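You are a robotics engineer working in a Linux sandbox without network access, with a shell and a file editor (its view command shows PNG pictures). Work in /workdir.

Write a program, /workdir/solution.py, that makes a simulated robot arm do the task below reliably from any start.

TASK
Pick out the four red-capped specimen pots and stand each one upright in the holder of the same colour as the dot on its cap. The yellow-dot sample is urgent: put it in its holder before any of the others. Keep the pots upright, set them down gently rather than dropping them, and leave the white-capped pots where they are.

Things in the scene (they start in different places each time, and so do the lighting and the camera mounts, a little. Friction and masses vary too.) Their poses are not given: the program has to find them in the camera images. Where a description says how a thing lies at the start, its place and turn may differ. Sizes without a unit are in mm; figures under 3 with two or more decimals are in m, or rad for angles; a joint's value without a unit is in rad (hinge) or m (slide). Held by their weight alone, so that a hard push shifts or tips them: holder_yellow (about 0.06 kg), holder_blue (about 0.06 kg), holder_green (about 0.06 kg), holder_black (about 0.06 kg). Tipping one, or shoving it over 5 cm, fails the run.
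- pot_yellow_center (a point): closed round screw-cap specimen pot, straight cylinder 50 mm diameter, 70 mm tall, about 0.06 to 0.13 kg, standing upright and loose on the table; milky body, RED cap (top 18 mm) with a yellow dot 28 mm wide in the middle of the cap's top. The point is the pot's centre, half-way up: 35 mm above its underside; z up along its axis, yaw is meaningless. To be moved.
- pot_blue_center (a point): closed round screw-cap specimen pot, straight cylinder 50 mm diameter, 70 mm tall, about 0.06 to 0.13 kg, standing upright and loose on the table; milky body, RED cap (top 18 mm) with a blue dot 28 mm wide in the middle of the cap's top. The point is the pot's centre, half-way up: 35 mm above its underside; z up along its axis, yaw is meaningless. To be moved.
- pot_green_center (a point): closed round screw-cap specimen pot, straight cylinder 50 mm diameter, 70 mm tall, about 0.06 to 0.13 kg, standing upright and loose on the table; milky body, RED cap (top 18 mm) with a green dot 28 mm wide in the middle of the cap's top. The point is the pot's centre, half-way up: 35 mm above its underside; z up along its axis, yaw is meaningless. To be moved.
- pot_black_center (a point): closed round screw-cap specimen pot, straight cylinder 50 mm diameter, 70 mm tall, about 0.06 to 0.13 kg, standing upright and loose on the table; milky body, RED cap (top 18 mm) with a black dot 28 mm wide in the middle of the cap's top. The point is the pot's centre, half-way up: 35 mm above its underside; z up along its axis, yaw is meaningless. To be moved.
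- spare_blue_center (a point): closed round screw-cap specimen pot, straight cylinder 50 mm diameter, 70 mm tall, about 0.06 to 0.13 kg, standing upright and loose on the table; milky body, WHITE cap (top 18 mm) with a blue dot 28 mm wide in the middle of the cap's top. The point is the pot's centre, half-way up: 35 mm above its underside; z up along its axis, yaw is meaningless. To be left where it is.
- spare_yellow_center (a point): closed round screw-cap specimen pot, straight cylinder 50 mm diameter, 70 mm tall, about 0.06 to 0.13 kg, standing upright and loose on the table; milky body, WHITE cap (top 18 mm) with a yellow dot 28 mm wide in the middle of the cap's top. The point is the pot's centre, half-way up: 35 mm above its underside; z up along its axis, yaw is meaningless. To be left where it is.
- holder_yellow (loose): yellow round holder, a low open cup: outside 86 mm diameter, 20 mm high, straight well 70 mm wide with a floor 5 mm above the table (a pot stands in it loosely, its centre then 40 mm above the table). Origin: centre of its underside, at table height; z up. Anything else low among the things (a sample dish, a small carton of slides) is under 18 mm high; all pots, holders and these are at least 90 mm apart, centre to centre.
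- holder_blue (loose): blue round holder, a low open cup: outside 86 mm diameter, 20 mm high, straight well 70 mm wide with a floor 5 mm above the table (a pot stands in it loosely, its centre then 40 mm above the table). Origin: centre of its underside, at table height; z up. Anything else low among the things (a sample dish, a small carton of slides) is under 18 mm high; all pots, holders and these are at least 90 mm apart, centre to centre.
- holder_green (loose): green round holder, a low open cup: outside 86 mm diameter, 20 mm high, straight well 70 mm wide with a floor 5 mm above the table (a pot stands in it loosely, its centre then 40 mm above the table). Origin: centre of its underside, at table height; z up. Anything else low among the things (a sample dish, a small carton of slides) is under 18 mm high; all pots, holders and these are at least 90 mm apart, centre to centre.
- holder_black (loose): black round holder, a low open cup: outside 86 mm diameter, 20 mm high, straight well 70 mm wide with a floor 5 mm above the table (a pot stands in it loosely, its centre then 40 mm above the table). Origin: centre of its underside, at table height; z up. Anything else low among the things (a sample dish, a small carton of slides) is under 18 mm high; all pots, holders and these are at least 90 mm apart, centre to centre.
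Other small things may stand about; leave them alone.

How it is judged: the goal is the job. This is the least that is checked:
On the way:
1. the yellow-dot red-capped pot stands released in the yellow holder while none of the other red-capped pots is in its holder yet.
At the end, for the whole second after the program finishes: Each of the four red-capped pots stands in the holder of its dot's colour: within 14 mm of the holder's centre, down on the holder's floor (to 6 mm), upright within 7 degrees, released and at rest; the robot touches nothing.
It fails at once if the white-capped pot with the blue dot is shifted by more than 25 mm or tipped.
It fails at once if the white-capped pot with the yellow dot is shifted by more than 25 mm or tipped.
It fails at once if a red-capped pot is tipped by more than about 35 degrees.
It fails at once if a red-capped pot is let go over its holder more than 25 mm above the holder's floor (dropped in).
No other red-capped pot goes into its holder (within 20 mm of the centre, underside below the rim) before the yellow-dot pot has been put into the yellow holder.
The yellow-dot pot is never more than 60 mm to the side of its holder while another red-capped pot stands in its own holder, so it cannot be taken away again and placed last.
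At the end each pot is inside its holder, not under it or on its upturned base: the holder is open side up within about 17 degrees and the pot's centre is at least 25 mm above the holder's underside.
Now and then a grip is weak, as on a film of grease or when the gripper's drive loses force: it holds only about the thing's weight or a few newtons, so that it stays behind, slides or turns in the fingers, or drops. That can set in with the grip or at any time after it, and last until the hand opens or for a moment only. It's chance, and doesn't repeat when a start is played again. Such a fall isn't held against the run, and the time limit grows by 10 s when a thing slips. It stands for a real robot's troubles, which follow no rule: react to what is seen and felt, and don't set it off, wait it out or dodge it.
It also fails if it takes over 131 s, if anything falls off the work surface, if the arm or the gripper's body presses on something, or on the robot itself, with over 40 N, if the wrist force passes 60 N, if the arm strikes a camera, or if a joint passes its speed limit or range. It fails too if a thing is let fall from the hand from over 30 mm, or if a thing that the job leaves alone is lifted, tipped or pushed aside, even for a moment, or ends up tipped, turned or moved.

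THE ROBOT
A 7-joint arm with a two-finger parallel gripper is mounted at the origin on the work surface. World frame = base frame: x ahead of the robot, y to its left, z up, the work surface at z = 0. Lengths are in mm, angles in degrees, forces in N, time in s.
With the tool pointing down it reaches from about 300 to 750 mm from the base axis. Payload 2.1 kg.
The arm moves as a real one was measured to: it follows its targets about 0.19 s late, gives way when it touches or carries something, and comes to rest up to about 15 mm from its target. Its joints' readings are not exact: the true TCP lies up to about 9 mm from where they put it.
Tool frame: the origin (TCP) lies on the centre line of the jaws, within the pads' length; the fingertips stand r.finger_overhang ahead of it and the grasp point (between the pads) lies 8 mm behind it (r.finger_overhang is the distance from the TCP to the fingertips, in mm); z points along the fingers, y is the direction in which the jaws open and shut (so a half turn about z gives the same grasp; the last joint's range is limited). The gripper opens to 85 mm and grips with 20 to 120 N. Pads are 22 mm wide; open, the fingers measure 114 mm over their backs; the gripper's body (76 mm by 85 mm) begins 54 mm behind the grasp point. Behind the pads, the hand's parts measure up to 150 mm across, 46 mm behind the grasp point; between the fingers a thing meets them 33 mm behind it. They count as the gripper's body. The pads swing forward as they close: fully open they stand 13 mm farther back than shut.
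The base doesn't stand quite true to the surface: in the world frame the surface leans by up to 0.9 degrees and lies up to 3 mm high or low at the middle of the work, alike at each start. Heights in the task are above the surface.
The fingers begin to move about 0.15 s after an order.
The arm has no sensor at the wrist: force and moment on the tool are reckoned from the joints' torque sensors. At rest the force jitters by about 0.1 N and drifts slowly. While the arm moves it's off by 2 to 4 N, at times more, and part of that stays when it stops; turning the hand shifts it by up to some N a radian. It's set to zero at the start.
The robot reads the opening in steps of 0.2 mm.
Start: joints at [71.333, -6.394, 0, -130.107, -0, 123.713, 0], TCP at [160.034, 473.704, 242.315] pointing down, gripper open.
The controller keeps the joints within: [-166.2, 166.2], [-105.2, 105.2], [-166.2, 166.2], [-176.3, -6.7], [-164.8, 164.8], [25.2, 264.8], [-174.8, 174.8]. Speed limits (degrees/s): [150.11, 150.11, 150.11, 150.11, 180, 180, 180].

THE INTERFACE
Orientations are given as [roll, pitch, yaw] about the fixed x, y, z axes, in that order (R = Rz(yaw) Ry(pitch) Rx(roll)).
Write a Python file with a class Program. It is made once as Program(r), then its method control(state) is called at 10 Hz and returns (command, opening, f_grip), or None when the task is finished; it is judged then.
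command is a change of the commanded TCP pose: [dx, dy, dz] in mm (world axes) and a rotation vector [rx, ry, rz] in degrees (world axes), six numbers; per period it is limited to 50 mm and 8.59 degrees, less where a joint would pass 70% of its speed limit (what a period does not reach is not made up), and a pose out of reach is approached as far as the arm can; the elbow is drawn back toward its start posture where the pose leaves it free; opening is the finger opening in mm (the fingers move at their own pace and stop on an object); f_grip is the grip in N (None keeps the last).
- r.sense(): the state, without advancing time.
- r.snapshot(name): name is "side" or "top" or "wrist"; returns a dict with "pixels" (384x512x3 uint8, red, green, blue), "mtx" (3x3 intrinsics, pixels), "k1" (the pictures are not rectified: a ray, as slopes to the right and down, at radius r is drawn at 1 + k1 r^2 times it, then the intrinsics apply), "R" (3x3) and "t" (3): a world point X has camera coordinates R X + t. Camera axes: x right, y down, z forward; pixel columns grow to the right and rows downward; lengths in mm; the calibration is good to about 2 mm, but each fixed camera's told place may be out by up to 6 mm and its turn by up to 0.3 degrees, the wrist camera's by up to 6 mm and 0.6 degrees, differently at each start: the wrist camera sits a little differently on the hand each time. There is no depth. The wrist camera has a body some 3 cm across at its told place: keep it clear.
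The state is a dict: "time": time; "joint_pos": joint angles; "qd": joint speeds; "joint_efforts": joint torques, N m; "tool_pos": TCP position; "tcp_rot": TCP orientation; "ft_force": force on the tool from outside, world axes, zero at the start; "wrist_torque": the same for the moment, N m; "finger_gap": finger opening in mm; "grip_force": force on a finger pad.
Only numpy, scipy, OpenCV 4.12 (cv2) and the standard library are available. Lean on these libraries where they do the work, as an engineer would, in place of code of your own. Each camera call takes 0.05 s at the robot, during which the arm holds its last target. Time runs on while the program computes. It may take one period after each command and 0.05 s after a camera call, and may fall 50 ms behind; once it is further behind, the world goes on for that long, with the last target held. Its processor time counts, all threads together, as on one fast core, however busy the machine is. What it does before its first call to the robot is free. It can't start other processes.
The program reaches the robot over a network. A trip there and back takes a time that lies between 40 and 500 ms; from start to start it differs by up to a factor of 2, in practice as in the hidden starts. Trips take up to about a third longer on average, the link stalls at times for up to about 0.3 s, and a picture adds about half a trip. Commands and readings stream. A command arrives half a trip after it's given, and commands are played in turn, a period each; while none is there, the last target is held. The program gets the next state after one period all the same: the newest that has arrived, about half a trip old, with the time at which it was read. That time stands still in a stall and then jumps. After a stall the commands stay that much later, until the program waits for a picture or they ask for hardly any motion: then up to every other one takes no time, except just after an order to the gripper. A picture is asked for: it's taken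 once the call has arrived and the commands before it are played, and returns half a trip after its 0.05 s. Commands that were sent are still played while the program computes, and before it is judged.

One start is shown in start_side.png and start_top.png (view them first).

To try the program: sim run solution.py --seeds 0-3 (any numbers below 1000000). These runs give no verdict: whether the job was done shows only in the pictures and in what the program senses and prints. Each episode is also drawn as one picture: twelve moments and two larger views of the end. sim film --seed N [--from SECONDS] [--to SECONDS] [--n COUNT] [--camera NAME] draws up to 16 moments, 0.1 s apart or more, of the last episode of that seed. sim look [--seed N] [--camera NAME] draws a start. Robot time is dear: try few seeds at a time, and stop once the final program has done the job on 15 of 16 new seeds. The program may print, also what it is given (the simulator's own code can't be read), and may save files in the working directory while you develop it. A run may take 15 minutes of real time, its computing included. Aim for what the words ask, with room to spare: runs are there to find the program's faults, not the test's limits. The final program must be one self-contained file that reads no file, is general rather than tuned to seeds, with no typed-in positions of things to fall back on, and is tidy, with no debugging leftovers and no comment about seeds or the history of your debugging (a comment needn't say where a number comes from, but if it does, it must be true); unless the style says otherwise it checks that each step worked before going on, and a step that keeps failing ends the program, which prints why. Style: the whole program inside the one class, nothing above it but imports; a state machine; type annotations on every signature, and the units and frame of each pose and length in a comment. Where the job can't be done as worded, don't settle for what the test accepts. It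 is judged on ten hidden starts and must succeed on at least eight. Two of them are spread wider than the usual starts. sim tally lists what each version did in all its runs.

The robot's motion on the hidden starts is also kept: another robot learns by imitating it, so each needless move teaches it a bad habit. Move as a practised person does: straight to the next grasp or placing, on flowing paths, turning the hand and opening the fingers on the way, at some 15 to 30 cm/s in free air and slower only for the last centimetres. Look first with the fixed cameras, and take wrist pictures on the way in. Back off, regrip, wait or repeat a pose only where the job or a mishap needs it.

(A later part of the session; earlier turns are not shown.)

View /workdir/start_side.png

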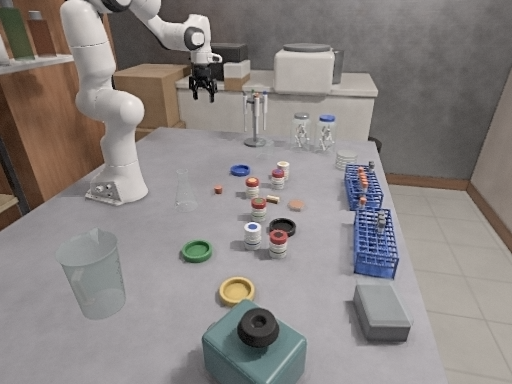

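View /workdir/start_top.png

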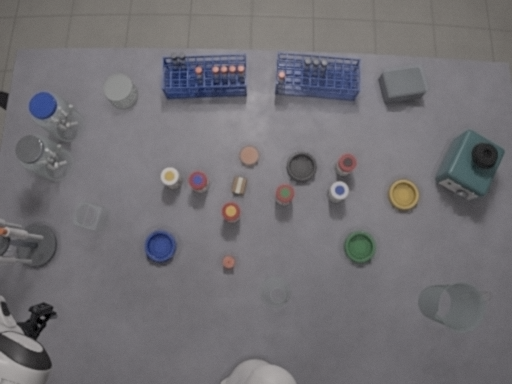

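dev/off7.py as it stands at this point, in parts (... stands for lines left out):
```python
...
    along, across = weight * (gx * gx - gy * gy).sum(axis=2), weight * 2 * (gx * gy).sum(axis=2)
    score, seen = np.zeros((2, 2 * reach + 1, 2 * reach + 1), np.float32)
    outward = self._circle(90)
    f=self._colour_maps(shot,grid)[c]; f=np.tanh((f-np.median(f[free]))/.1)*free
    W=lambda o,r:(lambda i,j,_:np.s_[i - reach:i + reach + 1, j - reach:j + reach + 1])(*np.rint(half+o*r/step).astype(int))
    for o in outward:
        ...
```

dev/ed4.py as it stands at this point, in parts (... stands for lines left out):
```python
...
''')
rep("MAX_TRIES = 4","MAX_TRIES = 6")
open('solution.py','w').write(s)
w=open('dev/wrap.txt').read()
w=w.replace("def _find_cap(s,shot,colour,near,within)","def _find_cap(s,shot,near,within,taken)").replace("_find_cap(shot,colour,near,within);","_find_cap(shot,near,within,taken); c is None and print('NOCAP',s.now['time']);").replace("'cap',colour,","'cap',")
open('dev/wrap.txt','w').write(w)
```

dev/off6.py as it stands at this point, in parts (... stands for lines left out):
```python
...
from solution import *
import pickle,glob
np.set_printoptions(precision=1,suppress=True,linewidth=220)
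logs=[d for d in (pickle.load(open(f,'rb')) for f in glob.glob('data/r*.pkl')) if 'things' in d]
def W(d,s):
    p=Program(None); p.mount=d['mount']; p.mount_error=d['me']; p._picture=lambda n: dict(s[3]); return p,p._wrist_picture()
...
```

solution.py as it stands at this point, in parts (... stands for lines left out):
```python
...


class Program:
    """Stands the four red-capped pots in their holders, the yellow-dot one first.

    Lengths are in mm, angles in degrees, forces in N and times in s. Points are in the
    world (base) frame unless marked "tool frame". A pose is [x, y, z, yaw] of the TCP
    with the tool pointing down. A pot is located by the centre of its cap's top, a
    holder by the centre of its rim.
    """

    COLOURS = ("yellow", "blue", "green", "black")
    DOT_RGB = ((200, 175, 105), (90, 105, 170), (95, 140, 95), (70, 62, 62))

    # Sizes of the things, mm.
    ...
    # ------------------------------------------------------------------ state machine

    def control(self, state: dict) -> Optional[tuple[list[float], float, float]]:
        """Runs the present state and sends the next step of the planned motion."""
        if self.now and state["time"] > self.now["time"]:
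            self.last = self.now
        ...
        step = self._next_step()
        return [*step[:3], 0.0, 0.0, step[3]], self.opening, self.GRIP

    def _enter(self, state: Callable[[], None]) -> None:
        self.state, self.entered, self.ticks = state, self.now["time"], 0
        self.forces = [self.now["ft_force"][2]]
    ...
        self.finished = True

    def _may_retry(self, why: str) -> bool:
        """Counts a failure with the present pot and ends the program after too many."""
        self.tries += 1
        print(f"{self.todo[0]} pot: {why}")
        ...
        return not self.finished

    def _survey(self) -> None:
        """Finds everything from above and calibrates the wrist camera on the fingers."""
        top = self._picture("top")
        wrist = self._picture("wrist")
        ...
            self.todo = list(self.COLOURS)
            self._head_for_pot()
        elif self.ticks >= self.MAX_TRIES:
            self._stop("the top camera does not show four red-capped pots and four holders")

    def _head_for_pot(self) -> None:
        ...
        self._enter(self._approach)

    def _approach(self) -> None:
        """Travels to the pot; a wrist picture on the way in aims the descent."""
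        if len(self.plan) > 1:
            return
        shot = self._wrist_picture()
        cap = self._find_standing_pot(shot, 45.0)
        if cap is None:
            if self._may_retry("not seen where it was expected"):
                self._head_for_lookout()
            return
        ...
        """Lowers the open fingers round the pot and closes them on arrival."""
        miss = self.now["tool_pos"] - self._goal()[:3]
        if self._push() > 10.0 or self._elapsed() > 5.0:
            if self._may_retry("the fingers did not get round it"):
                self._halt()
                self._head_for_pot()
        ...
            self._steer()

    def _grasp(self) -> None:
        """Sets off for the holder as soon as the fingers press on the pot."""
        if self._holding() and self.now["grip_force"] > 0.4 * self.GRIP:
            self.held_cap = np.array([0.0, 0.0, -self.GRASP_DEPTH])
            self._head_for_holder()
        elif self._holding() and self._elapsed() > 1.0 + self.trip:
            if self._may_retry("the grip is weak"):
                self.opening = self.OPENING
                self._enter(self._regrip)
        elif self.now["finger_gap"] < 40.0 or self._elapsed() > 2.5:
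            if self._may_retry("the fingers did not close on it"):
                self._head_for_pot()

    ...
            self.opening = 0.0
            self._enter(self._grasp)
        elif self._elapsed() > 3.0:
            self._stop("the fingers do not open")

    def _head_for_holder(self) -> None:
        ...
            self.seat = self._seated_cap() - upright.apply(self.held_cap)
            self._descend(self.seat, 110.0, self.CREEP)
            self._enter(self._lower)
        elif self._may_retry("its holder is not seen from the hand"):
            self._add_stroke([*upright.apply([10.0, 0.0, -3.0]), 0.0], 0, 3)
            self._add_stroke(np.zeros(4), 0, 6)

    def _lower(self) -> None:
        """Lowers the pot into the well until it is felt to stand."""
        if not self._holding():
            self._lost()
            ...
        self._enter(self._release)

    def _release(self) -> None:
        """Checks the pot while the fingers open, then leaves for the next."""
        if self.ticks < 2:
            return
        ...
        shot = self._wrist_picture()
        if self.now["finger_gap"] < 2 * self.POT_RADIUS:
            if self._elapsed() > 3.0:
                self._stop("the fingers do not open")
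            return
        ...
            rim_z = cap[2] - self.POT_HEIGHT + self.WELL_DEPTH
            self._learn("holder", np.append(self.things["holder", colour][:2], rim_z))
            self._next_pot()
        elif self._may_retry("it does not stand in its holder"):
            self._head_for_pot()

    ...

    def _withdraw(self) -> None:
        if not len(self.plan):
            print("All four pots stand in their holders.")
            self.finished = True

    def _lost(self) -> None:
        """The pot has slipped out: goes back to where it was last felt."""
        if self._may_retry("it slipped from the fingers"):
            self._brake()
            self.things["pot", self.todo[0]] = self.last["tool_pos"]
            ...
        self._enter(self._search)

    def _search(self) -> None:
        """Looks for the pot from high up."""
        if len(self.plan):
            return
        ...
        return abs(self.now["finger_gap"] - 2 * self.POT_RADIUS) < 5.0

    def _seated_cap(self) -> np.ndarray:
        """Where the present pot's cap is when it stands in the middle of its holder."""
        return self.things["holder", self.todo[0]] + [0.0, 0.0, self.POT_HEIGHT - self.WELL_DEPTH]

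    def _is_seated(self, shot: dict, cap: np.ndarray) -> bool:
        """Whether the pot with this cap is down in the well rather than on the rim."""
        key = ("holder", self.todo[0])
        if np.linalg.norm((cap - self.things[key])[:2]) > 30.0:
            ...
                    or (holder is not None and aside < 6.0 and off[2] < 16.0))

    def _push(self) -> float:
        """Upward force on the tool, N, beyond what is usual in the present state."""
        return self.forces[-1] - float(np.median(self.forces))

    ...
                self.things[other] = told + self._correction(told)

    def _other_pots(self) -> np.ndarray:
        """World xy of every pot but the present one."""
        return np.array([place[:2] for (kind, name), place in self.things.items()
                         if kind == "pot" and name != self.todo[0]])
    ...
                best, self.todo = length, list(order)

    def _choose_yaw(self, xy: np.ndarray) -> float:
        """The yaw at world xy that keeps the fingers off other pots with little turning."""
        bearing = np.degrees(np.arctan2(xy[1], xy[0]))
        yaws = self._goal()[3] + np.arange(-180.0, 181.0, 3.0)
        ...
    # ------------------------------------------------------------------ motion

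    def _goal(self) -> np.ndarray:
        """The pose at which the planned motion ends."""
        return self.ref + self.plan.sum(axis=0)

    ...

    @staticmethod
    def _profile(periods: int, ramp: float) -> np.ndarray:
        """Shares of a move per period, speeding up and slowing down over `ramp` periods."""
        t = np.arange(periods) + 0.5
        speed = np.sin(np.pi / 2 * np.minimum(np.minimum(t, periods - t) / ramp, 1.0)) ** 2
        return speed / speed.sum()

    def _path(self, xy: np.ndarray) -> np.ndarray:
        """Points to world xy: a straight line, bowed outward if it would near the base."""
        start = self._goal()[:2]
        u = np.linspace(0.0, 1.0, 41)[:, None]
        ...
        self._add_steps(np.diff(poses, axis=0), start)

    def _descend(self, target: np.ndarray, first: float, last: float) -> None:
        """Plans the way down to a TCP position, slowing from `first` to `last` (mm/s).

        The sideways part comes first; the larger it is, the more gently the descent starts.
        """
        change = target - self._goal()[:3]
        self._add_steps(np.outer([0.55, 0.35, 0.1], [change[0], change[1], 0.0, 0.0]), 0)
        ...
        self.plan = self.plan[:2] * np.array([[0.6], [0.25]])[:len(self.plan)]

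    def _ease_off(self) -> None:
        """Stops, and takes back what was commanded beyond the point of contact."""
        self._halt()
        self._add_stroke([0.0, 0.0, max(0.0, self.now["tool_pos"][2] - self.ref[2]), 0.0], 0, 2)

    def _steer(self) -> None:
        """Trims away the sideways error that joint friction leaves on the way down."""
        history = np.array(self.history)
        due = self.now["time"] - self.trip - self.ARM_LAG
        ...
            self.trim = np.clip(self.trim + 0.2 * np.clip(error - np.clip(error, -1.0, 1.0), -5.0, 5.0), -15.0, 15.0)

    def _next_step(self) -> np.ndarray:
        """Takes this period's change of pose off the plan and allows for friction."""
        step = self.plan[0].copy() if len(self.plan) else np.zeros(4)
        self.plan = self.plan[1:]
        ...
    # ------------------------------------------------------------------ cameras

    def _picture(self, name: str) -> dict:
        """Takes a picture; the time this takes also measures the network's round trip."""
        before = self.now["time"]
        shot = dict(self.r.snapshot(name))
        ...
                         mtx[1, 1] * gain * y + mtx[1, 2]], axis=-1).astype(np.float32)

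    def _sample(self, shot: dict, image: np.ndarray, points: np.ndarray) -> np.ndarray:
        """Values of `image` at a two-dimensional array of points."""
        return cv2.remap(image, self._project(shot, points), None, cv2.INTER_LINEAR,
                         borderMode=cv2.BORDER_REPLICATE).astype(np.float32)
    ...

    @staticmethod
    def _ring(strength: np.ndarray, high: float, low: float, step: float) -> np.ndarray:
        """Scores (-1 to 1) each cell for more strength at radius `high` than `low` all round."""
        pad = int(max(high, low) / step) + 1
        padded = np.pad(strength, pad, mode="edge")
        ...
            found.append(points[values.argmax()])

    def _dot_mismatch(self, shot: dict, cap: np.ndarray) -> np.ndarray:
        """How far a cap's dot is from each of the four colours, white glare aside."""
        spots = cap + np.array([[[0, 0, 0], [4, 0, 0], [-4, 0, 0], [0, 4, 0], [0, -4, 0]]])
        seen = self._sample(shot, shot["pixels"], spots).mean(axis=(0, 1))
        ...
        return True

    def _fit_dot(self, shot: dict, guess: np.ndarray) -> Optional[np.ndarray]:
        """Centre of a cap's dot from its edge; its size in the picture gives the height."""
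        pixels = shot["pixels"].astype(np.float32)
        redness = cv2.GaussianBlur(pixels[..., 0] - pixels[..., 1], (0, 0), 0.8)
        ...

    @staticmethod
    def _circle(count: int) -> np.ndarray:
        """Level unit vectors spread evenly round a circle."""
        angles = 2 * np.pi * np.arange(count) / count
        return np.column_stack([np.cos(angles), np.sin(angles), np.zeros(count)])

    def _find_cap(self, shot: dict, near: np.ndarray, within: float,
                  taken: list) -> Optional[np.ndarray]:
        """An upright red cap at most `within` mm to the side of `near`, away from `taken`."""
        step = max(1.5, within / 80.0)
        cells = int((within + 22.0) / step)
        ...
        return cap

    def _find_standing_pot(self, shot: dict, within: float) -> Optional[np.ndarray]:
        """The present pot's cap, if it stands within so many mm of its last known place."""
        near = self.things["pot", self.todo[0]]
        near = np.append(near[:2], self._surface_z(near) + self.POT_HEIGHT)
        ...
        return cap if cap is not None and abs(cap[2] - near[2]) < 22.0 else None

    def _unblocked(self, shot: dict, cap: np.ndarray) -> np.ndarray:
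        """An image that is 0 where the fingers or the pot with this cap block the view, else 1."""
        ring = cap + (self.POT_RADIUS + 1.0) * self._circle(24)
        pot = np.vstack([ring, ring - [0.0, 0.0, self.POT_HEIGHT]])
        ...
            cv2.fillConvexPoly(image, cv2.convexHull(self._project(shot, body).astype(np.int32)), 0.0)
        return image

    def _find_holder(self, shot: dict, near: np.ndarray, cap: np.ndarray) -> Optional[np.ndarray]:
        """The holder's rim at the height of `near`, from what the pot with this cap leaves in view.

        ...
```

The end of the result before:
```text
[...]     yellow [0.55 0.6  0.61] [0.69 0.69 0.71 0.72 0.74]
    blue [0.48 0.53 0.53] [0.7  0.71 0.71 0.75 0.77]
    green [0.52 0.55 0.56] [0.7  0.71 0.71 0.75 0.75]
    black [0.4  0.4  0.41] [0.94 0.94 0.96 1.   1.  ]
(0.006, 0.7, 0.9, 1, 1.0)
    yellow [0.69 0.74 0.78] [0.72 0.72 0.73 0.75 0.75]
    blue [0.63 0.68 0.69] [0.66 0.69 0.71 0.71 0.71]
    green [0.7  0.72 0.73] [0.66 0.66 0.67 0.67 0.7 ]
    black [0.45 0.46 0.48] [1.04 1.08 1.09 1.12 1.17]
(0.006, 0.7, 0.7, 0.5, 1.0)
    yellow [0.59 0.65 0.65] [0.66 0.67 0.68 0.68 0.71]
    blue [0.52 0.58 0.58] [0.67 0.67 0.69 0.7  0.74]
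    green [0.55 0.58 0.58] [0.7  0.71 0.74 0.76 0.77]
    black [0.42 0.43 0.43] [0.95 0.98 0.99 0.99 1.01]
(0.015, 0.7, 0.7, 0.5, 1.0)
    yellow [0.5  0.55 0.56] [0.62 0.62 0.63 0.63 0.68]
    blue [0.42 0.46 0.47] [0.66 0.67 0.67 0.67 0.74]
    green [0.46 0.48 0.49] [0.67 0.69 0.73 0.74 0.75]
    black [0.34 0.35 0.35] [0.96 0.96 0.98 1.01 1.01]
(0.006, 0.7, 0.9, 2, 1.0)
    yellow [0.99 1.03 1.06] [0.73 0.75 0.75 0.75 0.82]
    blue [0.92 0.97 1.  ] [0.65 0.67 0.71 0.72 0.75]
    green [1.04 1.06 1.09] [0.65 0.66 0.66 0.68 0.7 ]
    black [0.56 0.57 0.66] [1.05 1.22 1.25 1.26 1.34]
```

```bash
cd /workdir; python3 - <<'E'
s=open('dev/off7.py').read()
s=s.replace("f=np.tanh((f-np.median(f[free]))/.1)*free","rr=np.linalg.norm(grid-near,axis=2); lo=np.median(f[free&(rr>55)]); hi=np.median(f[free&(rr<42)]); f=np.clip((f-lo)/max(hi-lo,.15),0,1)**wall2*free")
s=s.replace("sg,wall):","sg,wall,wall2):")
import re
s=re.sub(r"for prm in .*","for prm in [(.006,.7,.9,.5,1.,1),(.006,.7,.9,1,1.,1),(.006,.7,.9,.5,1.,2),(.006,.7,.9,1,1.,2),(.015,.7,.9,.5,1.,2),(.015,.7,.9,0,1.,2),(.015,.7,.9,.7,1.,1)]:",s)
open('dev/off7.py','w').write(s)
E
python3 dev/off7.py
```

```text
110
(0.006, 0.7, 0.9, 0.5, 1.0, 1)
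    yellow [0.59 0.62 0.63] [0.64 0.65 0.66 0.69 0.7 ]
    blue [0.51 0.55 0.56] [0.71 0.71 0.71 0.76 0.77]
    green [0.55 0.57 0.57] [0.72 0.72 0.73 0.75 0.76]
    black [0.38 0.39 0.42] [0.96 0.97 0.98 0.98 1.03]
(0.006, 0.7, 0.9, 1, 1.0, 1)
    yellow [0.79 0.8  0.81] [0.64 0.64 0.66 0.66 0.67]
    blue [0.69 0.73 0.74] [0.68 0.69 0.7  0.7  0.73]
    green [0.72 0.75 0.76] [0.68 0.69 0.69 0.7  0.72]
    black [0.45 0.46 0.5 ] [0.97 1.07 1.08 1.1  1.14]
(0.006, 0.7, 0.9, 0.5, 1.0, 2)
    yellow [0.61 0.62 0.63] [0.66 0.66 0.68 0.7  0.7 ]
    blue [0.52 0.54 0.56] [0.73 0.74 0.74 0.76 0.78]
    green [0.56 0.57 0.57] [0.74 0.75 0.75 0.75 0.76]
    black [0.38 0.39 0.42] [0.97 1.   1.02 1.04 1.07]
(0.006, 0.7, 0.9, 1, 1.0, 2)
    yellow [0.81 0.81 0.81] [0.67 0.68 0.7  0.7  0.71]
    blue [0.69 0.71 0.74] [0.72 0.72 0.73 0.73 0.75]
    green [0.72 0.74 0.75] [0.72 0.73 0.74 0.74 0.77]
    black [0.45 0.47 0.51] [1.08 1.1  1.11 1.17 1.23]
(0.015, 0.7, 0.9, 0.5, 1.0, 2)
    yellow [0.53 0.53 0.54] [0.62 0.62 0.64 0.64 0.66]
    blue [0.42 0.44 0.45] [0.68 0.69 0.7  0.71 0.72]
    green [0.47 0.48 0.48] [0.68 0.7  0.73 0.74 0.75]
    black [0.32 0.32 0.34] [0.94 0.98 0.99 1.05 1.05]
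(0.015, 0.7, 0.9, 0, 1.0, 2)
    yellow [0.33 0.35 0.36] [0.69 0.7  0.73 0.74 0.77]
    blue [0.26 0.27 0.27] [0.81 0.83 0.84 0.86 0.9 ]
    green [0.28 0.29 0.29] [0.82 0.85 0.89 0.94 0.94]
    black [0.23 0.28 0.3 ] [0.79 0.79 0.79 0.81 0.83]
(0.015, 0.7, 0.9, 0.7, 1.0, 1)
    yellow [0.6  0.61 0.61] [0.59 0.59 0.6  0.62 0.63]
    blue [0.48 0.52 0.52] [0.66 0.66 0.66 0.68 0.69]
    green [0.54 0.55 0.56] [0.65 0.67 0.68 0.68 0.69]
    black [0.34 0.35 0.36] [0.92 1.03 1.03 1.04 1.08]
```

```bash
cd /workdir; cp solution.py dev/v4.py; cat > solution.py <<'E'
from itertools import permutations
from typing import Any, Callable, Optional

import cv2
import numpy as np
from numpy.typing import ArrayLike
from scipy.optimize import least_squares, linear_sum_assignment
from scipy.spatial.transform import Rotation


class Program:
    """Stands the four red-capped pots in their holders, the yellow-dot one first.

    States: survey, then per pot approach > reach > grasp > carry > lower > release, and
    at last withdraw. Regrip, check_seat and search are entered only after a mishap.

    Lengths are in mm, angles in degrees, forces in N and times in s. Points are in the
    world (base) frame unless marked "tool frame". A pose is [x, y, z, yaw] of the TCP
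    with the tool pointing down. A pot's place is the centre of its cap's top, a holder's
    the centre of its rim.
    """

    COLOURS = ("yellow", "blue", "green", "black")
    DOT_RGB = ((200, 175, 105), (90, 105, 170), (95, 140, 95), (70, 62, 62))

    # Sizes of the things, mm.
    POT_RADIUS = 25.0
    POT_HEIGHT = 70.0
    DOT_RADIUS = 14.0
    RIM_RADII = (42.3, 34.3)  # outer and inner edge as they show in the pictures
    RIM_HEIGHT = 20.0
    WELL_DEPTH = 15.0

    # Hand.
    OPENING = 76.0            # mm between the pads on the way to and from a pot
    GRIP = 45.0               # N
    GRASP_DEPTH = 27.0        # mm that the TCP goes below the top of the cap

    # Motion.
    PERIOD = 0.1              # s
    SPEED = 270.0             # mm/s in free air
    TURN_SPEED = 65.0         # degrees/s
    CREEP = 22.0              # mm/s while feeling for a holder's floor
    ARM_LAG = 0.28            # s from a command's arrival until the arm has carried it out
    FRICTION_LEAD = 0.0045    # share of the reach by which friction draws a sinking hand in
    EMPTY_HEIGHT = 125.0      # mm, world z of the TCP when travelling empty
    LOOKOUT_HEIGHT = 230.0    # mm, world z of the TCP when searching for a lost pot
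    HOVER = 45.0              # mm from the cap up to the TCP for the wrist picture
    HIGH_CARRY = 102.0        # mm from the surface up to a pot carried past other pots
    LOW_CARRY = 62.0          # mm, the same past low things only, and for the wrist picture
    INNER_RADIUS = 430.0      # mm from the base axis; paths bend round what stands within

    MAX_TRIES = 6

    def __init__(self, r: Any) -> None:
        self.r = r
        self.state: Callable[[], None] = self._survey
        self.finished = False
        self.entered = 0.0                # s, when the present state began
        self.ticks = 0                    # periods spent in the present state
        self.now: dict = {}               # the latest readings
        self.last: dict = {}              # the readings before those
        self.forces: list[float] = []     # N, world z, felt since the present state began
        self.trips: list[float] = []      # s, measurements of the network's round trip
        self.trip = 0.1                   # s, its estimate

        self.ref = np.zeros(4)            # pose commanded so far, without the offset
        self.plan = np.zeros((0, 4))      # changes of that pose, one row per coming period
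        self.history: list[np.ndarray] = []  # [time, pose] of the recent commands
        self.lead = 0.0                   # 1 after sinking, negative after rising
        self.trim = np.zeros(2)           # mm, world xy, gathered from the tracking error
        self.offset = np.zeros(2)         # mm, world xy, lead and trim as now commanded
        self.opening = self.OPENING       # mm

        self.mount: dict = {}             # the wrist camera as told, in the tool frame
        self.mount_error = np.zeros(3)    # mm, camera frame
        self.things: dict[tuple[str, str], np.ndarray] = {}     # (kind, name): best known place
        self.unvisited: dict[tuple[str, str], np.ndarray] = {}  # places as seen from the top
        self.fixes: list[tuple[np.ndarray, np.ndarray]] = []    # such a place, and from the wrist

        self.todo: list[str] = []         # colours still to place, the present one first
        self.tries = 0                    # failures with the present pot
        self.held_cap = np.zeros(3)       # mm, tool frame, the cap of the pot in the hand
        self.seat = np.zeros(3)           # mm, world, the TCP with that pot on its holder's floor

    # ------------------------------------------------------------------ state machine

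    def control(self, state: dict) -> Optional[tuple[list[float], float, float]]:
        """Runs the present state and sends the next step of the planned motion."""
        if self.now and state["time"] > self.now["time"]:
            self.last = self.now
        self.now = state
        self.forces.append(state["ft_force"][2])
        self.ticks += 1
        self.state()
        if self.finished:
            return None
        step = self._next_step()
        return [*step[:3], 0.0, 0.0, step[3]], self.opening, self.GRIP

    def _enter(self, state: Callable[[], None]) -> None:
        self.state, self.entered, self.ticks = state, self.now["time"], 0
        self.forces = [self.now["ft_force"][2]]

    def _stop(self, why: str) -> None:
        print(f"Stopped: {why}.")
        self.finished = True

    def _may_retry(self, why: str) -> bool:
        """Counts a failure with the present pot and ends the program after too many."""
        self.tries += 1
        print(f"The {self.todo[0]}-dot pot: {why}.")
        if self.tries > self.MAX_TRIES:
            self._stop(f"{self.tries} failures with the {self.todo[0]}-dot pot, the last: {why}")
        return not self.finished

    def _survey(self) -> None:
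        """Finds everything from above and calibrates the wrist camera on the fingers."""
        self.opening = self.now["finger_gap"]
        self.ref = np.append(self.now["tool_pos"], self.now["tcp_rot"][2])
        if self._read_scene(self._picture("top")):
            self._calibrate_wrist(self._picture("wrist"))
            self.todo = list(self.COLOURS)
            self._head_for_pot()
        elif self.ticks >= self.MAX_TRIES:
            self._stop("the top camera does not show four red-capped pots and four holders")

    def _approach(self) -> None:
        """Travels to the pot; a wrist picture on the way in aims the descent."""
        if len(self.plan) > 1:
            return
        shot = self._wrist_picture()
        cap = self._find_standing_pot(shot, 45.0)
        if cap is None:
            if self._may_retry("not seen where it was expected"):
                self._head_for_lookout()
            return
        self._learn("pot", cap)
        if self.tries and self._is_seated(shot, cap):
            self._next_pot()
        else:
            self._descend(cap - [0.0, 0.0, self.GRASP_DEPTH], 130.0, 15.0)
            self._enter(self._reach)

    def _reach(self) -> None:
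        """Lowers the open fingers round the pot and closes them as they arrive."""
        miss = self.now["tool_pos"] - self._goal()[:3]
        if self._push() > 10.0 or self._elapsed() > 5.0:
            if self._may_retry("the fingers did not get round it"):
                self._ease_off()
                self._head_for_pot()
        elif not len(self.plan) and miss[2] < 14.0 and np.linalg.norm(miss[:2]) < 4.5:
            self.opening = 0.0
            self._enter(self._grasp)
        else:
            self._steer()

    def _grasp(self) -> None:
        """Sets off for the holder as soon as the fingers press on the pot."""
        if self._holding() and self.now["grip_force"] > 0.4 * self.GRIP:
            self.held_cap = np.array([0.0, 0.0, -self.GRASP_DEPTH])
            self._head_for_holder()
        elif self._holding() and self._elapsed() > 1.0 + self.trip:
            if self._may_retry("the grip is weak"):
                self.opening = self.OPENING
                self._enter(self._regrip)
        elif self.now["finger_gap"] < 40.0 or self._elapsed() > 2.5:
            if self._may_retry("the fingers did not close on it"):
                self._head_for_pot()

    def _regrip(self) -> None:
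        """Opens the fingers a little and closes them afresh."""
        if self.now["finger_gap"] > 2 * self.POT_RADIUS + 6.0:
            self.opening = 0.0
            self._enter(self._grasp)
        elif self._elapsed() > 3.0:
            self._stop("the fingers do not open")

    def _carry(self) -> None:
        """Carries the pot; one wrist picture on the way in shows both it and its holder."""
        if not self._holding():
            self._head_for_lost_pot()
            return
        if len(self.plan) > 1:
            return
        shot = self._wrist_picture()
        tool = Rotation.from_euler("xyz", [180.0, 0.0, self._goal()[3]], degrees=True)
        if self._sight_holder(shot, self._find_held_cap(shot)):
            self.seat = self._seated_cap() - tool.apply(self.held_cap)
            self._descend(self.seat, 110.0, self.CREEP)
            self._enter(self._lower)
        elif self._may_retry("its holder is not seen from the hand"):
            self._add_stroke([*tool.apply([12.0, 0.0, 0.0]), 0.0], 0, 6)

    def _lower(self) -> None:
        """Lowers the pot into the well until it is felt to stand."""
        if not self._holding():
            self._head_for_lost_pot()
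            return
        miss = self.now["tool_pos"] - self.seat
        sinking = ((self.last["tool_pos"][2] - self.now["tool_pos"][2])
                   / (self.now["time"] - self.last["time"]))  # mm/s
        touching = self._push() > 8.0 or (self._push() > 2.2 and sinking < 12.0 and miss[2] < 26.0)
        if touching and miss[2] < 8.0 and np.linalg.norm(miss[:2]) < 7.0:
            self._let_go()
        elif touching or miss[2] < -18.0 or self._elapsed() > 6.0:
            self._ease_off()
            self._enter(self._check_seat)
        else:
            self._steer()
            if not len(self.plan):
                self._add_stroke([0.0, 0.0, -self.CREEP * self.PERIOD, 0.0], 0, 1)

    def _check_seat(self) -> None:
        """The touch did not come where expected: looks whether the pot is down in the well."""
        shot = self._wrist_picture()
        if self._is_seated(shot, self._find_held_cap(shot)):
            self._let_go()
        elif self._may_retry("it did not go down into its holder"):
            self._head_for_holder()

    def _release(self) -> None:
        """Checks the pot while the fingers open, then leaves for the next."""
        if self.ticks < 2:
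            return
        shot = self._wrist_picture()
        if self.now["finger_gap"] < 2 * self.POT_RADIUS + 1.0:
            if self._elapsed() > 3.0:
                self._stop("the fingers do not open")
            return
        cap = self._find_held_cap(shot)
        self._learn("pot", cap)
        if self._is_seated(shot, cap):
            rim_z = cap[2] - self.POT_HEIGHT + self.WELL_DEPTH
            self._learn("holder", np.append(self._place("holder")[:2], rim_z))
            self._next_pot()
        elif self._may_retry("it does not stand in its holder"):
            self._head_for_pot()

    def _search(self) -> None:
        """Looks for the pot from high up."""
        if len(self.plan):
            return
        cap = self._find_standing_pot(self._wrist_picture(), 200.0)
        if cap is not None:
            self.things["pot", self.todo[0]] = cap
            self._head_for_pot()
        elif self._may_retry("not found standing anywhere near; it may have fallen over"):
            self._head_for_lookout()

    def _withdraw(self) -> None:
        if not len(self.plan):
            print("All four pots stand in their holders.")
            self.finished = True

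    # ------------------------------------------------------------------ transitions

    def _head_for_pot(self) -> None:
        pot = self._place("pot")
        hover = self._surface_z(pot) + self.POT_HEIGHT + self.HOVER
        self.opening = self.OPENING
        self._travel(pot[:2], self._choose_yaw(pot[:2]), self.EMPTY_HEIGHT, hover)
        self._enter(self._approach)

    def _head_for_holder(self) -> None:
        xy = self._place("holder")[:2]
        yaw = self._choose_yaw(xy)
        # The pot hides the holder from the camera, least so when a little beyond its centre.
        xy = xy + 6.0 * np.array([np.cos(np.radians(yaw)), np.sin(np.radians(yaw))])
        nearest = np.linalg.norm(self._path(xy)[:, None] - self._other_pots(), axis=2).min()
        under = self.HIGH_CARRY if nearest < 90.0 else self.LOW_CARRY
        hang = self.POT_HEIGHT + self.held_cap[2]  # mm from the TCP down to the pot's underside
        here, there = self._surface_z(self.ref), self._surface_z(xy)
        self._travel(xy, yaw, max(here, there) + under + hang, there + self.LOW_CARRY + hang)
        self._enter(self._carry)

    def _head_for_lost_pot(self) -> None:
        """The pot has slipped out: goes back to where it was last felt."""
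        if self._may_retry("it slipped from the fingers"):
            self.plan = self.plan[:2] * np.array([[0.6], [0.25]])[:len(self.plan)]
            self.things["pot", self.todo[0]] = self.last["tool_pos"]
            self._head_for_pot()

    def _head_for_lookout(self) -> None:
        """Rises, and turns so that the camera sees the pot's place from another side."""
        xy = self._place("pot")[:2]
        yaw = np.degrees(np.arctan2(xy[1], xy[0])) + (45.0 if self.tries % 2 else -45.0)
        self._travel(xy, yaw, self.LOOKOUT_HEIGHT, self.LOOKOUT_HEIGHT)
        self._enter(self._search)

    def _let_go(self) -> None:
        self._ease_off()
        self.opening = self.OPENING
        self._enter(self._release)

    def _next_pot(self) -> None:
        self.todo.pop(0)
        self.tries = 0
        if self.todo:
            self.todo = list(min(permutations(self.todo), key=self._empty_travel))
            self._head_for_pot()
        else:
            self._add_stroke([0.0, 0.0, self.EMPTY_HEIGHT - self._goal()[2], 0.0], 0, 7)
            self._enter(self._withdraw)

    # ------------------------------------------------------------------ checks and choices

    def _elapsed(self) -> float:
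        return self.now["time"] - self.entered

    def _holding(self) -> bool:
        return abs(self.now["finger_gap"] - 2 * self.POT_RADIUS) < 5.0

    def _push(self) -> float:
        """Upward force on the tool, N, beyond what is usual in the present state."""
        return self.forces[-1] - float(np.median(self.forces))

    def _is_seated(self, shot: dict, cap: np.ndarray) -> bool:
        """Whether the pot with this cap is down in the well rather than on the rim."""
        if np.linalg.norm((cap - self._seated_cap())[:2]) > 30.0:
            return False
        rim_seen = self._sight_holder(shot, cap)
        off = cap - self._seated_cap()
        aside = np.linalg.norm(off[:2])
        # The floor's height is only estimated, so a clearly centred pot may stand higher.
        return bool((aside < 11.5 and off[2] < 8.0) or (rim_seen and aside < 6.0 and off[2] < 14.0))

    def _empty_travel(self, order: tuple[str, ...]) -> float:
        """The distance, mm, covered without a pot if the rest are taken in this order."""
        starts = [self.ref[:2]] + [self.things["holder", colour][:2] for colour in order]
        return float(sum(np.linalg.norm(self.things["pot", colour][:2] - start)
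                         for colour, start in zip(order, starts)))

    def _choose_yaw(self, xy: np.ndarray) -> float:
        """The yaw at world xy that keeps the fingers off other pots with little turning."""
        bearing, present = np.degrees(np.arctan2(xy[1], xy[0])), self._goal()[3]
        yaws = present + np.arange(-180.0, 181.0, 3.0)
        yaws = yaws[np.abs(yaws - bearing) < 100.0]
        cos, sin = np.cos(np.radians(yaws))[:, None], np.sin(np.radians(yaws))[:, None]
        dx, dy = (self._other_pots() - xy).T
        # Room allowed for the open fingers at the height of the caps: 36 by 126 mm.
        beside = np.maximum(np.abs(dx * cos + dy * sin) - 18.0, 0.0)
        beyond = np.maximum(np.abs(dy * cos - dx * sin) - 63.0, 0.0)
        clearance = np.hypot(beside, beyond).min(axis=1) - self.POT_RADIUS
        cost = (10.0 * np.maximum(25.0 - clearance, 0.0) + np.abs(yaws - present)
                + 1.5 * np.maximum(np.abs(yaws - bearing) - 40.0, 0.0))
        return float(yaws[cost.argmin()])

    # ------------------------------------------------------------------ where things are

    def _place(self, kind: str) -> np.ndarray:
        """The best known place of the present "pot" or "holder"."""
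        return self.things[kind, self.todo[0]]

    def _seated_cap(self) -> np.ndarray:
        """Where the present pot's cap is when it stands in the middle of its holder."""
        return self._place("holder") + [0.0, 0.0, self.POT_HEIGHT - self.WELL_DEPTH]

    def _other_pots(self) -> np.ndarray:
        """World xy of every pot but the present one."""
        return np.array([place[:2] for (kind, name), place in self.things.items()
                         if kind == "pot" and name != self.todo[0]])

    def _learn(self, kind: str, measured: np.ndarray) -> None:
        """Notes where the present pot or holder is, and improves the places not yet visited."""
        key = (kind, self.todo[0])
        self.things[key] = measured
        if key in self.unvisited:
            self.fixes.append((self.unvisited.pop(key), measured))
            for other, seen in self.unvisited.items():
                self.things[other] = seen + self._correction(seen)

    def _correction(self, point: np.ndarray) -> np.ndarray:
        """What to add to a place from the top camera; its z is the surface's height there.

        A linear fit to the places measured so far, drawn toward no correction.
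        """
        def terms(p: np.ndarray) -> list[float]:
            return [1.0, (p[0] - 550.0) / 400.0, p[1] / 400.0]

        rows = np.vstack([np.diag([0.25, 0.4, 0.25])] + [terms(seen) for seen, _ in self.fixes])
        errors = np.vstack([np.zeros((3, 3))] + [measured - seen for seen, measured in self.fixes])
        return terms(point) @ np.linalg.lstsq(rows, errors, rcond=None)[0]

    def _surface_z(self, point: np.ndarray) -> float:
        return float(self._correction(point)[2])

    # ------------------------------------------------------------------ motion

    def _goal(self) -> np.ndarray:
        """The pose at which the planned motion ends."""
        return self.ref + self.plan.sum(axis=0)

    def _add_steps(self, steps: np.ndarray, start: int) -> None:
        """Lays changes of pose, one per period, over the plan from period `start` on."""
        end = start + len(steps)
        self.plan = np.pad(self.plan, ((0, max(0, end - len(self.plan))), (0, 0)))
        self.plan[start:end] += steps

    def _add_stroke(self, change: ArrayLike, start: int, periods: int) -> None:
        """Adds a smooth change of pose; strokes that overlap round the corner between them."""
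        self._add_steps(np.outer(self._profile(periods, periods / 2), change), start)

    @staticmethod
    def _profile(periods: int, ramp: float) -> np.ndarray:
        """Shares of a move per period, speeding up and slowing down over `ramp` periods."""
        t = np.arange(periods) + 0.5
        speed = np.sin(np.pi / 2 * np.minimum(np.minimum(t, periods - t) / ramp, 1.0)) ** 2
        return speed / speed.sum()

    def _path(self, xy: np.ndarray) -> np.ndarray:
        """Points to world xy: a straight line, bowed outward if it would near the base."""
        start = self._goal()[:2]
        along = np.linspace(0.0, 1.0, 41)[:, None]
        line = start + along * (xy - start)
        radii = np.linalg.norm(line, axis=1)
        lack = min(radii[0], radii[-1], self.INNER_RADIUS) - radii.min()
        return line + max(lack, 0.0) * np.sin(np.pi * along) * line[20] / radii[20]

    def _travel(self, xy: np.ndarray, yaw: float, height: float, end_height: float) -> None:
        """Plans one arch: up to world z `height`, over to xy and yaw, down to `end_height`."""
        goal, path = self._goal(), self._path(xy)
        length, turn = np.linalg.norm(np.diff(path, axis=0), axis=1).sum(), yaw - goal[3]
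        cruise = max(length / self.SPEED, abs(turn) / self.TURN_SPEED) / self.PERIOD
        ramp = int(np.clip(np.ceil(np.sqrt(length) / 2.5), 2, 5))
        periods = max(int(np.ceil(cruise)) + ramp, 2 * ramp)
        if length < 25.0:
            height = end_height
        rise, start = height - goal[2], 0
        if rise > 0.0:
            lift = 2 + int(np.ceil(rise / 24.0))
            start = max(lift - 3, len(self.plan))
            self._add_steps(np.outer(self._profile(lift, 2.0), [0.0, 0.0, rise, 0.0]), 0)
            self._add_stroke([0.0, 0.0, end_height - height, 0.0],
                             max(lift - 1, start + periods - 4), 5)
        else:
            fall = max(periods // 2, int(-rise / 15.0), 5)
            self._add_stroke([0.0, 0.0, end_height - goal[2], 0.0],
                             max(periods + 1 - fall, 0), fall)
        done = np.append(0.0, np.cumsum(self._profile(periods, ramp)))
        x, y = (np.interp(done, np.linspace(0.0, 1.0, len(path)), axis) for axis in path.T)
        poses = np.column_stack([x, y, np.zeros_like(done), turn * done])
        self._add_steps(np.diff(poses, axis=0), start)

    def _descend(self, target: np.ndarray, first: float, last: float) -> None:
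        """Plans the way down to a TCP position, slowing from `first` to `last` (mm/s).

        The sideways part comes first; the larger it is, the more gently the descent starts.
        """
        change = target - self._goal()[:3]
        self._add_steps(np.outer([0.55, 0.35, 0.1], [change[0], change[1], 0.0, 0.0]), 0)
        periods = max(2, int(np.ceil(2 * abs(change[2]) / (first + last) / self.PERIOD)))
        easing = int(min(np.linalg.norm(change[:2]) / 6.0, 4.0))
        speeds = np.append(np.linspace(0.0, 0.6 * first, easing + 2)[1:-1],
                           np.linspace(first, last, periods))
        self._add_steps(np.outer(speeds / speeds.sum(), [0.0, 0.0, change[2], 0.0]), 0)

    def _ease_off(self) -> None:
        """Stops, and takes back what was commanded beyond the point of contact."""
        self.plan = np.zeros((0, 4))
        self._add_stroke([0.0, 0.0, max(0.0, self.now["tool_pos"][2] - self.ref[2]), 0.0], 0, 2)

    def _steer(self) -> None:
        """Trims away the sideways error that joint friction leaves on the way down."""
        times, *axes = np.array(self.history).T[:3]
        due = self.now["time"] - self.trip - self.ARM_LAG
        earlier, wanted = np.array([np.interp([due - self.PERIOD, due], times, a) for a in axes]).T
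        if np.linalg.norm(wanted - earlier) < 4.0:
            error = wanted - self.now["tool_pos"][:2]
            excess = np.clip(error - np.clip(error, -1.0, 1.0), -5.0, 5.0)
            self.trim = np.clip(self.trim + 0.2 * excess, -15.0, 15.0)

    def _next_step(self) -> np.ndarray:
        """Takes this period's change of pose off the plan and allows for friction."""
        step = self.plan[0].copy() if len(self.plan) else np.zeros(4)
        self.plan = self.plan[1:]
        self.ref = self.ref + step
        self.history = self.history[-20:] + [np.append(self.now["time"], self.ref)]
        if self.state in (self._approach, self._carry):
            self.trim *= 0.85
        if self.state != self._release:
            self.lead = float(np.clip(self.lead - step[2] / 25.0, -0.5, 1.0))
        offset = self.trim + self.lead * self.FRICTION_LEAD * self.ref[:2]
        step[:2] += offset - self.offset
        self.offset = offset
        return step

    # ------------------------------------------------------------------ pictures

    def _picture(self, name: str) -> dict:
        """Takes a picture; the time this takes also measures the network's round trip."""
        before = self.now["time"]
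        shot = dict(self.r.snapshot(name))
        self.now = self.r.sense()
        self.trips.append((self.now["time"] - before - 0.05) / 1.5)
        self.trip = float(np.clip(np.percentile(self.trips, 35), 0.04, 0.5))
        return shot

    def _wrist_picture(self) -> dict:
        """A wrist picture with its mount corrected and the tool's world pose at that moment."""
        shot = self._picture("wrist")
        shot["tool_R"] = shot["R"].T @ self.mount["R"]
        shot["tool_pos"] = shot["R"].T @ (self.mount["t"] - shot["t"])
        shot["t"] = shot["t"] + self.mount_error
        return shot

    @staticmethod
    def _project(shot: dict, points: np.ndarray) -> np.ndarray:
        """Pixels (column, row) of points given in the frame of the shot's R and t."""
        cam = (points @ shot["R"].T + shot["t"]).astype(np.float32)
        x, y = cam[..., 0] / cam[..., 2], cam[..., 1] / cam[..., 2]
        gain = 1.0 + shot["k1"] * np.minimum(x * x + y * y, 1.5)
        mtx = shot["mtx"]
        return np.stack([mtx[0, 0] * gain * x + mtx[0, 2],
                         mtx[1, 1] * gain * y + mtx[1, 2]], axis=-1).astype(np.float32)

    def _sample(self, shot: dict, image: np.ndarray, points: np.ndarray) -> np.ndarray:
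        """Values of `image` at a two-dimensional array of points."""
        return cv2.remap(image, self._project(shot, points), None, cv2.INTER_LINEAR,
                         borderMode=cv2.BORDER_REPLICATE).astype(np.float32)

    @staticmethod
    def _grid(centre: ArrayLike, cells: tuple[int, int], step: float) -> np.ndarray:
        """A level grid of world points, `step` mm apart, `cells` (x, y) to each side."""
        x, y = np.mgrid[-cells[0]:cells[0] + 1, -cells[1]:cells[1] + 1] * step
        return np.dstack([x, y, np.zeros_like(x)]) + centre

    @staticmethod
    def _circle(count: int) -> np.ndarray:
        """Level unit vectors spread evenly round a circle."""
        angles = 2 * np.pi * np.arange(count) / count
        return np.column_stack([np.cos(angles), np.sin(angles), np.zeros(count)])

    def _log_view(self, shot: dict, grid: np.ndarray) -> np.ndarray:
        """The logarithm of red, green and blue at the grid's points."""
        return np.log(self._sample(shot, shot["pixels"], grid) + 12.0)

    @staticmethod
    def _colour_maps(view: np.ndarray) -> dict[str, np.ndarray]:
        """The strength of each colour in a logarithmic view."""
        r, g, b = cv2.split(view)
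        return {"red": r - np.maximum(g, b), "yellow": np.minimum(r, g) - b,
                "blue": b - np.maximum(r, g), "green": g - np.maximum(r, b),
                "black": -0.5 * np.maximum(np.maximum(r, g), b),
                "white": np.minimum(np.minimum(r, g), b)}

    def _ring(self, strength: np.ndarray, high: float, low: float, step: float) -> np.ndarray:
        """Scores (-1 to 1) each cell for more strength at radius `high` than `low` all round."""
        pad = int(max(high, low) / step) + 1
        padded = np.pad(strength, pad, mode="edge")
        rows, cols = strength.shape
        score = np.zeros_like(strength)
        for direction in self._circle(16)[:, :2] / step:
            (i, j), (k, m) = pad + np.rint(np.outer([high, low], direction)).astype(int)
            contrast = padded[i:i + rows, j:j + cols] - padded[k:k + rows, m:m + cols]
            score += contrast / (np.abs(contrast) + 0.1)
        return score / 16

    @staticmethod
    def _peaks(grid: np.ndarray, score: np.ndarray, count: int, least: float,
               taken: list[np.ndarray]) -> list[np.ndarray]:
        """Up to `count` best points scoring over `least`, 45 mm from each other and `taken`."""
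        points, values = grid[score > least], score[score > least]
        found: list[np.ndarray] = []
        while True:
            for point in taken + found[-1:]:
                apart = np.linalg.norm(points[:, :2] - point[:2], axis=1) > 45.0
                points, values = points[apart], values[apart]
            if len(found) == count or not len(values):
                return found
            found.append(points[values.argmax()])

    # ------------------------------------------------------------------ top camera

    def _read_scene(self, top: dict) -> bool:
        """Locates all pots and holders within the arm's reach."""
        step = 3.0  # mm per cell
        grid = self._grid((510.0, 0.0, self.POT_HEIGHT), (105, 190), step)
        low_grid = grid - [0.0, 0.0, self.POT_HEIGHT - self.RIM_HEIGHT]
        maps, low_maps = (self._colour_maps(self._log_view(top, g)) for g in (grid, low_grid))
        radius = np.hypot(grid[..., 0], grid[..., 1])
        in_reach = (radius > 280.0) & (radius < 830.0)
        red = np.minimum(self._ring(maps["red"], 20.0, 31.0, step),
                         self._ring(maps["red"], 20.0, 8.0, step))
        caps = self._peaks(grid, red * in_reach, 4, 0.25, [])
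        if len(caps) < 4:
            return False
        rows, columns = linear_sum_assignment([self._dot_mismatch(top, cap) for cap in caps])
        found = {("pot", self.COLOURS[j]): caps[i] for i, j in zip(rows, columns)}
        for colour in self.COLOURS:
            score = self._ring(low_maps[colour], 38.0, 49.0, step) * in_reach
            rims = self._peaks(low_grid, score, 1, 0.25, list(found.values()))
            if not rims:
                return False
            found["holder", colour] = rims[0]
        white = np.minimum(self._ring(maps["white"], 20.0, 6.0, step),
                           self._ring(maps["white"], 20.0, 33.0, step) + 0.3)
        for n, cap in enumerate(self._peaks(grid, white * in_reach, 2, 0.25, list(found.values()))):
            found["pot", f"white {n}"] = cap
        self.things, self.unvisited = found, dict(found)
        return True

    def _dot_mismatch(self, shot: dict, cap: np.ndarray) -> np.ndarray:
        """How far a cap's dot is from each of the four colours, white glare aside."""
        seen = self._sample(shot, shot["pixels"], self._grid(cap, (1, 1), 3.0)).mean(axis=(0, 1))
        return (seen - np.array(self.DOT_RGB)).var(axis=1)

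    # ------------------------------------------------------------------ wrist camera

    def _calibrate_wrist(self, shot: dict) -> None:
        """Finds the wrist camera's true place by fitting the outline of the wide open pads."""
        tool = Rotation.from_euler("xyz", self.now["tcp_rot"], degrees=True).as_matrix()
        self.mount = dict(shot, R=shot["R"] @ tool, t=shot["R"] @ self.now["tool_pos"] + shot["t"])
        grey = cv2.cvtColor(shot["pixels"], cv2.COLOR_RGB2GRAY).astype(np.float32)
        grey = cv2.GaussianBlur(np.log(grey + 20.0), (0, 0), 1.0)
        # Edges of a pad (from, to, outward direction), mm, tool frame.
        y, z = self.now["finger_gap"] / 2, self.r.finger_overhang - 13.0
        edges = (((-9, y + 1, z), (-9, y + 6, z), (-1, 0, 0)),
                 ((-7, y, z), (7, y, z), (0, -1, 0)),
                 ((11, y, z - 6), (11, y, z - 24), (0, -1, 0)))
        inside, outside = (np.vstack([(np.linspace(a, b, 5) + gap * np.array(out)) * [1, side, 1]
                                      for a, b, out in edges for side in (-1, 1)])
                           for gap in (-0.5, 0.5))
        best = np.zeros(3)
        for step, count in ((1.0, 8), (0.25, 4)):
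            axis = step * np.arange(-count, count + 1)
            shifts = best + np.stack(np.meshgrid(axis, axis, axis), axis=-1).reshape(-1, 1, 3)
            contrast = (self._sample(self.mount, grey, outside + shifts)
                        - self._sample(self.mount, grey, inside + shifts))
            best = shifts[np.tanh(contrast / 0.3).mean(axis=1).argmax(), 0]
        self.mount_error = self.mount["R"] @ best

    def _find_standing_pot(self, shot: dict, within: float) -> Optional[np.ndarray]:
        """The present pot's cap, if it stands within so many mm of its last known place."""
        near = self._place("pot")
        near = np.append(near[:2], self._surface_z(near) + self.POT_HEIGHT)
        cap = self._find_cap(shot, near, within, list(self._other_pots()))
        return cap if cap is not None and abs(cap[2] - near[2]) < 22.0 else None

    def _find_held_cap(self, shot: dict) -> np.ndarray:
        """The cap between the fingers; if it cannot be made out, where it last was in the hand."""
        expected = shot["tool_pos"] + shot["tool_R"] @ self.held_cap
        cap = self._find_cap(shot, expected, 28.0, [])
        if cap is None:
            return expected
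        self.held_cap = shot["tool_R"].T @ (cap - shot["tool_pos"])
        return cap

    def _find_cap(self, shot: dict, near: np.ndarray, within: float,
                  taken: list[np.ndarray]) -> Optional[np.ndarray]:
        """An upright red cap at most `within` mm to the side of `near`, away from `taken`."""
        step = max(1.5, within / 80.0)  # mm per cell
        cells = int((within + 22.0) / step)
        grid = self._grid(near, (cells, cells), step)
        red = self._colour_maps(self._log_view(shot, grid))["red"]
        score = self._ring(red, 18.0, 8.0, step) + 0.3 * self._ring(red, 16.5, 11.5, step)
        score *= np.linalg.norm(grid - near, axis=2) < within
        for guess in self._peaks(grid, score, 2, 0.3, taken):
            cap = self._fit_dot(shot, guess)
            if cap is not None and abs(cap[2] - near[2]) < 35.0:
                return cap
        return None

    def _fit_dot(self, shot: dict, guess: np.ndarray) -> Optional[np.ndarray]:
        """Centre of a cap's dot from its edge; its size in the picture gives the height."""
        # In linear light, blur does not move the edge toward its darker side.
        light = cv2.LUT(shot["pixels"], (np.arange(256, dtype=np.float32) / 255.0) ** 2.2)
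        eye, outward, centre = -shot["R"].T @ shot["t"], self._circle(72), guess
        rings = guess + np.array([8.0, 18.0])[:, None, None] * outward
        dot, cap = np.median(self._sample(shot, light, rings), axis=1)
        toward_cap = (cap - dot) / (np.sum((cap - dot) ** 2) + 1e-6)
        image = cv2.GaussianBlur(cv2.transform(light, toward_cap[None]), (0, 0), 0.8)
        for reach in (7.0, 2.5):
            radii = self.DOT_RADIUS + np.linspace(-reach, reach, 41)
            profiles = self._sample(shot, image, centre + radii[:, None] * outward[:, None])
            rise = np.gradient(profiles, radii, axis=1)
            clear = rise.max(axis=1) > 0.05
            if clear.sum() < 30:
                return None
            weight = np.maximum(rise - 0.4 * rise.max(axis=1, keepdims=True), 0.0)[clear]
            rays = centre + (weight @ radii / weight.sum(axis=1))[:, None] * outward[clear] - eye

            def misfit(c: np.ndarray) -> np.ndarray:
                edge = eye[:2] + rays[:, :2] * (c[2] - eye[2]) / rays[:, 2:]
                return np.linalg.norm(edge - c[:2], axis=1) - self.DOT_RADIUS

            fit = least_squares(misfit, centre, loss="cauchy", f_scale=0.08 * reach + 0.2,
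                                ftol=1e-4, max_nfev=15)
            centre = fit.x
        return centre if (np.abs(fit.fun) < 0.6).sum() >= 40 else None

    def _unblocked(self, shot: dict, cap: np.ndarray) -> np.ndarray:
        """An image that is 0 where the fingers or the pot with this cap block the view, else 1."""
        ring = cap + (self.POT_RADIUS + 1.0) * self._circle(24)
        pot = np.vstack([ring, ring - [0.0, 0.0, self.POT_HEIGHT]])
        # Corners of a box round both fingers, mm, tool frame.
        box = np.array([[x, side * y, z] for x in (-12, 60) for side in (-1, 1)
                        for y, z in ((42, 11), (65, -35))])
        image = np.ones(shot["pixels"].shape[:2], np.float32)
        for body in (pot, shot["tool_pos"] + box @ shot["tool_R"].T):
            outline = cv2.convexHull(self._project(shot, body).astype(np.int32))
            cv2.fillConvexPoly(image, outline, 0.0)
        return image

    def _sight_holder(self, shot: dict, cap: np.ndarray) -> bool:
        """Updates the holder's place from the part of its rim that this cap's pot leaves in view.

        The centre sought has sharp edges at both radii of the rim, and the holder's colour
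        just within the outer edge but not outside it.
        """
        step, reach = 0.7, 40  # mm per cell; cells searched to each side
        half = reach + 68
        grid = self._grid(self._place("holder"), (half, half), step)
        radius = np.linalg.norm(grid - grid[half, half], axis=2)
        view = self._log_view(shot, grid)
        free = self._sample(shot, self._unblocked(shot, cap), grid)
        free = np.floor(cv2.erode(free, np.ones((5, 5))) + 0.5)

        detail = cv2.GaussianBlur(view, (0, 0), 0.7) - 0.9 * cv2.GaussianBlur(view, (0, 0), 3.0)
        gx, gy = np.gradient(detail, step, axis=(0, 1))
        weight = free / ((gx * gx + gy * gy).sum(axis=2) + 0.015)
        # Edge directions as doubled angles, so that it does not matter which side is darker.
        along, across = weight * (gx * gx - gy * gy).sum(axis=2), weight * 2 * (gx * gy).sum(axis=2)
        tint = np.zeros_like(free)
        if self.todo[0] != "black":  # shadows look too much like the black holder
            strength = self._colour_maps(view)[self.todo[0]]
            tint = np.clip((strength - np.median(strength[radius > 55.0])) / 0.2, 0.0, 1.0)

        def window(offset: np.ndarray) -> tuple[slice, slice]:
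            i, j = half + np.rint(offset[:2] / step).astype(int)
            return np.s_[i - reach:i + reach + 1, j - reach:j + reach + 1]

        score, seen = np.zeros((2, 2 * reach + 1, 2 * reach + 1), np.float32)
        for outward in self._circle(90):
            c, s = float(outward[0]), float(outward[1])
            for edge in (window(r * outward) for r in self.RIM_RADII):
                score += (c * c - s * s) * along[edge] + 2 * c * s * across[edge]
                seen += free[edge]
            rim, table = window(40.0 * outward), window(46.0 * outward)
            score += 0.7 * (tint[rim] - tint[table]) * free[rim] * free[table]
        score = cv2.GaussianBlur(score, (0, 0), 1.0) / (seen + 20.0)
        centres = window(np.zeros(2))
        best = np.unravel_index((score - 0.003 * radius[centres]).argmax(), score.shape)
        if score[best] < 0.19 or seen[best] < 45:
            return False
        self.things["holder", self.todo[0]] = grid[centres][best]
        return True
E
python3 - <<'E'
import re
w=open('dev/wrap.txt').read()
a=w.index("    def _find_holder"); b=w.index("    def _enter")
w=w[:a]+'''    def _sight_holder(s,shot,cap):
        t=_t.process_time(); n=s._place('holder').copy(); o=super()._sight_holder(shot,cap); c=s._place('holder') if o else None
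        s.hs=getattr(s,'hs','')+' (%s)'%(None if c is None else (c-n)[:2]); s.E.append((s.now['time'],'holder',n,c,_t.process_time()-t)); return o
'''+w[b:]
w=w.replace(",s.hs); s.hs=''",",getattr(s,'hs','')); s.hs=''")
open('dev/wrap.txt','w').write(w)
E
cat > dev/off8.py <<'E'
import sys; sys.path.insert(0,'.')
from solution import *
import pickle,glob,time
np.set_printoptions(precision=1,suppress=True,linewidth=220)
n=0;T=[];dz=[];dh=[]
for f in glob.glob('data/r*.pkl'):
    d=pickle.load(open(f,'rb'))
    if 'things' not in d: continue
    p=Program(None); p.mount=d['mount']; p.mount_error=d['me']
    E={e[0]:e for e in d['E'] if e[1]=='cap'}
    for s in d['S']:
        if s[1] not in E: continue
        p._picture=lambda n: dict(s[3]); w=p._wrist_picture(); c=s[5][0]; p.todo=[c]; t=time.process_time()
        cap=p._find_cap(w,E[s[1]][-3],45 if s[2]=='_approach' else 28,[]); n+=1
        if cap is None: print('nocap',f,s[1],s[2]); continue
        if E[s[1]][-2] is not None: dz.append(cap-E[s[1]][-2])
        if s[2]!='_approach':
            h=d['things']['holder',c]; p.things={('holder',c):h+[5,-6,0]}
            if not p._sight_holder(w,cap): print('noholder',f,s[1],c)
            else: dh.append(np.linalg.norm(p._place('holder')-h))
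        T.append(time.process_time()-t)
print(n,np.abs(dz).max(0),np.sort(dh)[-8:],'ms',np.percentile(T,[50,95])*1000)
s=d['S'][0][3]
for uv in [(33,247),(88,216),(0,235)]:
    for z in (0,100,250):
        r=least_squares(lambda x:p._project(s,np.r_[x,z]).astype(float)-uv,[400.,400],diff_step=1e-2); print(uv,z,r.x)
E
python3 dev/off8.py
```

```text
172 [2.4 1.4 4.9] [2.9 3.1 3.1 3.2 3.7 3.7 4.2 4.3] ms [32.8 41. ]
(33, 247) 0 [367.2 666.7]
(33, 247) 100 [362.3 612. ]
(33, 247) 250 [355. 530.]
(88, 216) 0 [461.3 505.9]
(88, 216) 100 [448.6 464.7]
(88, 216) 250 [429.5 402.8]
(0, 235) 0 [399.4 776. ]
(0, 235) 100 [391.8 712.2]
(0, 235) 250 [380.5 616.6]
```

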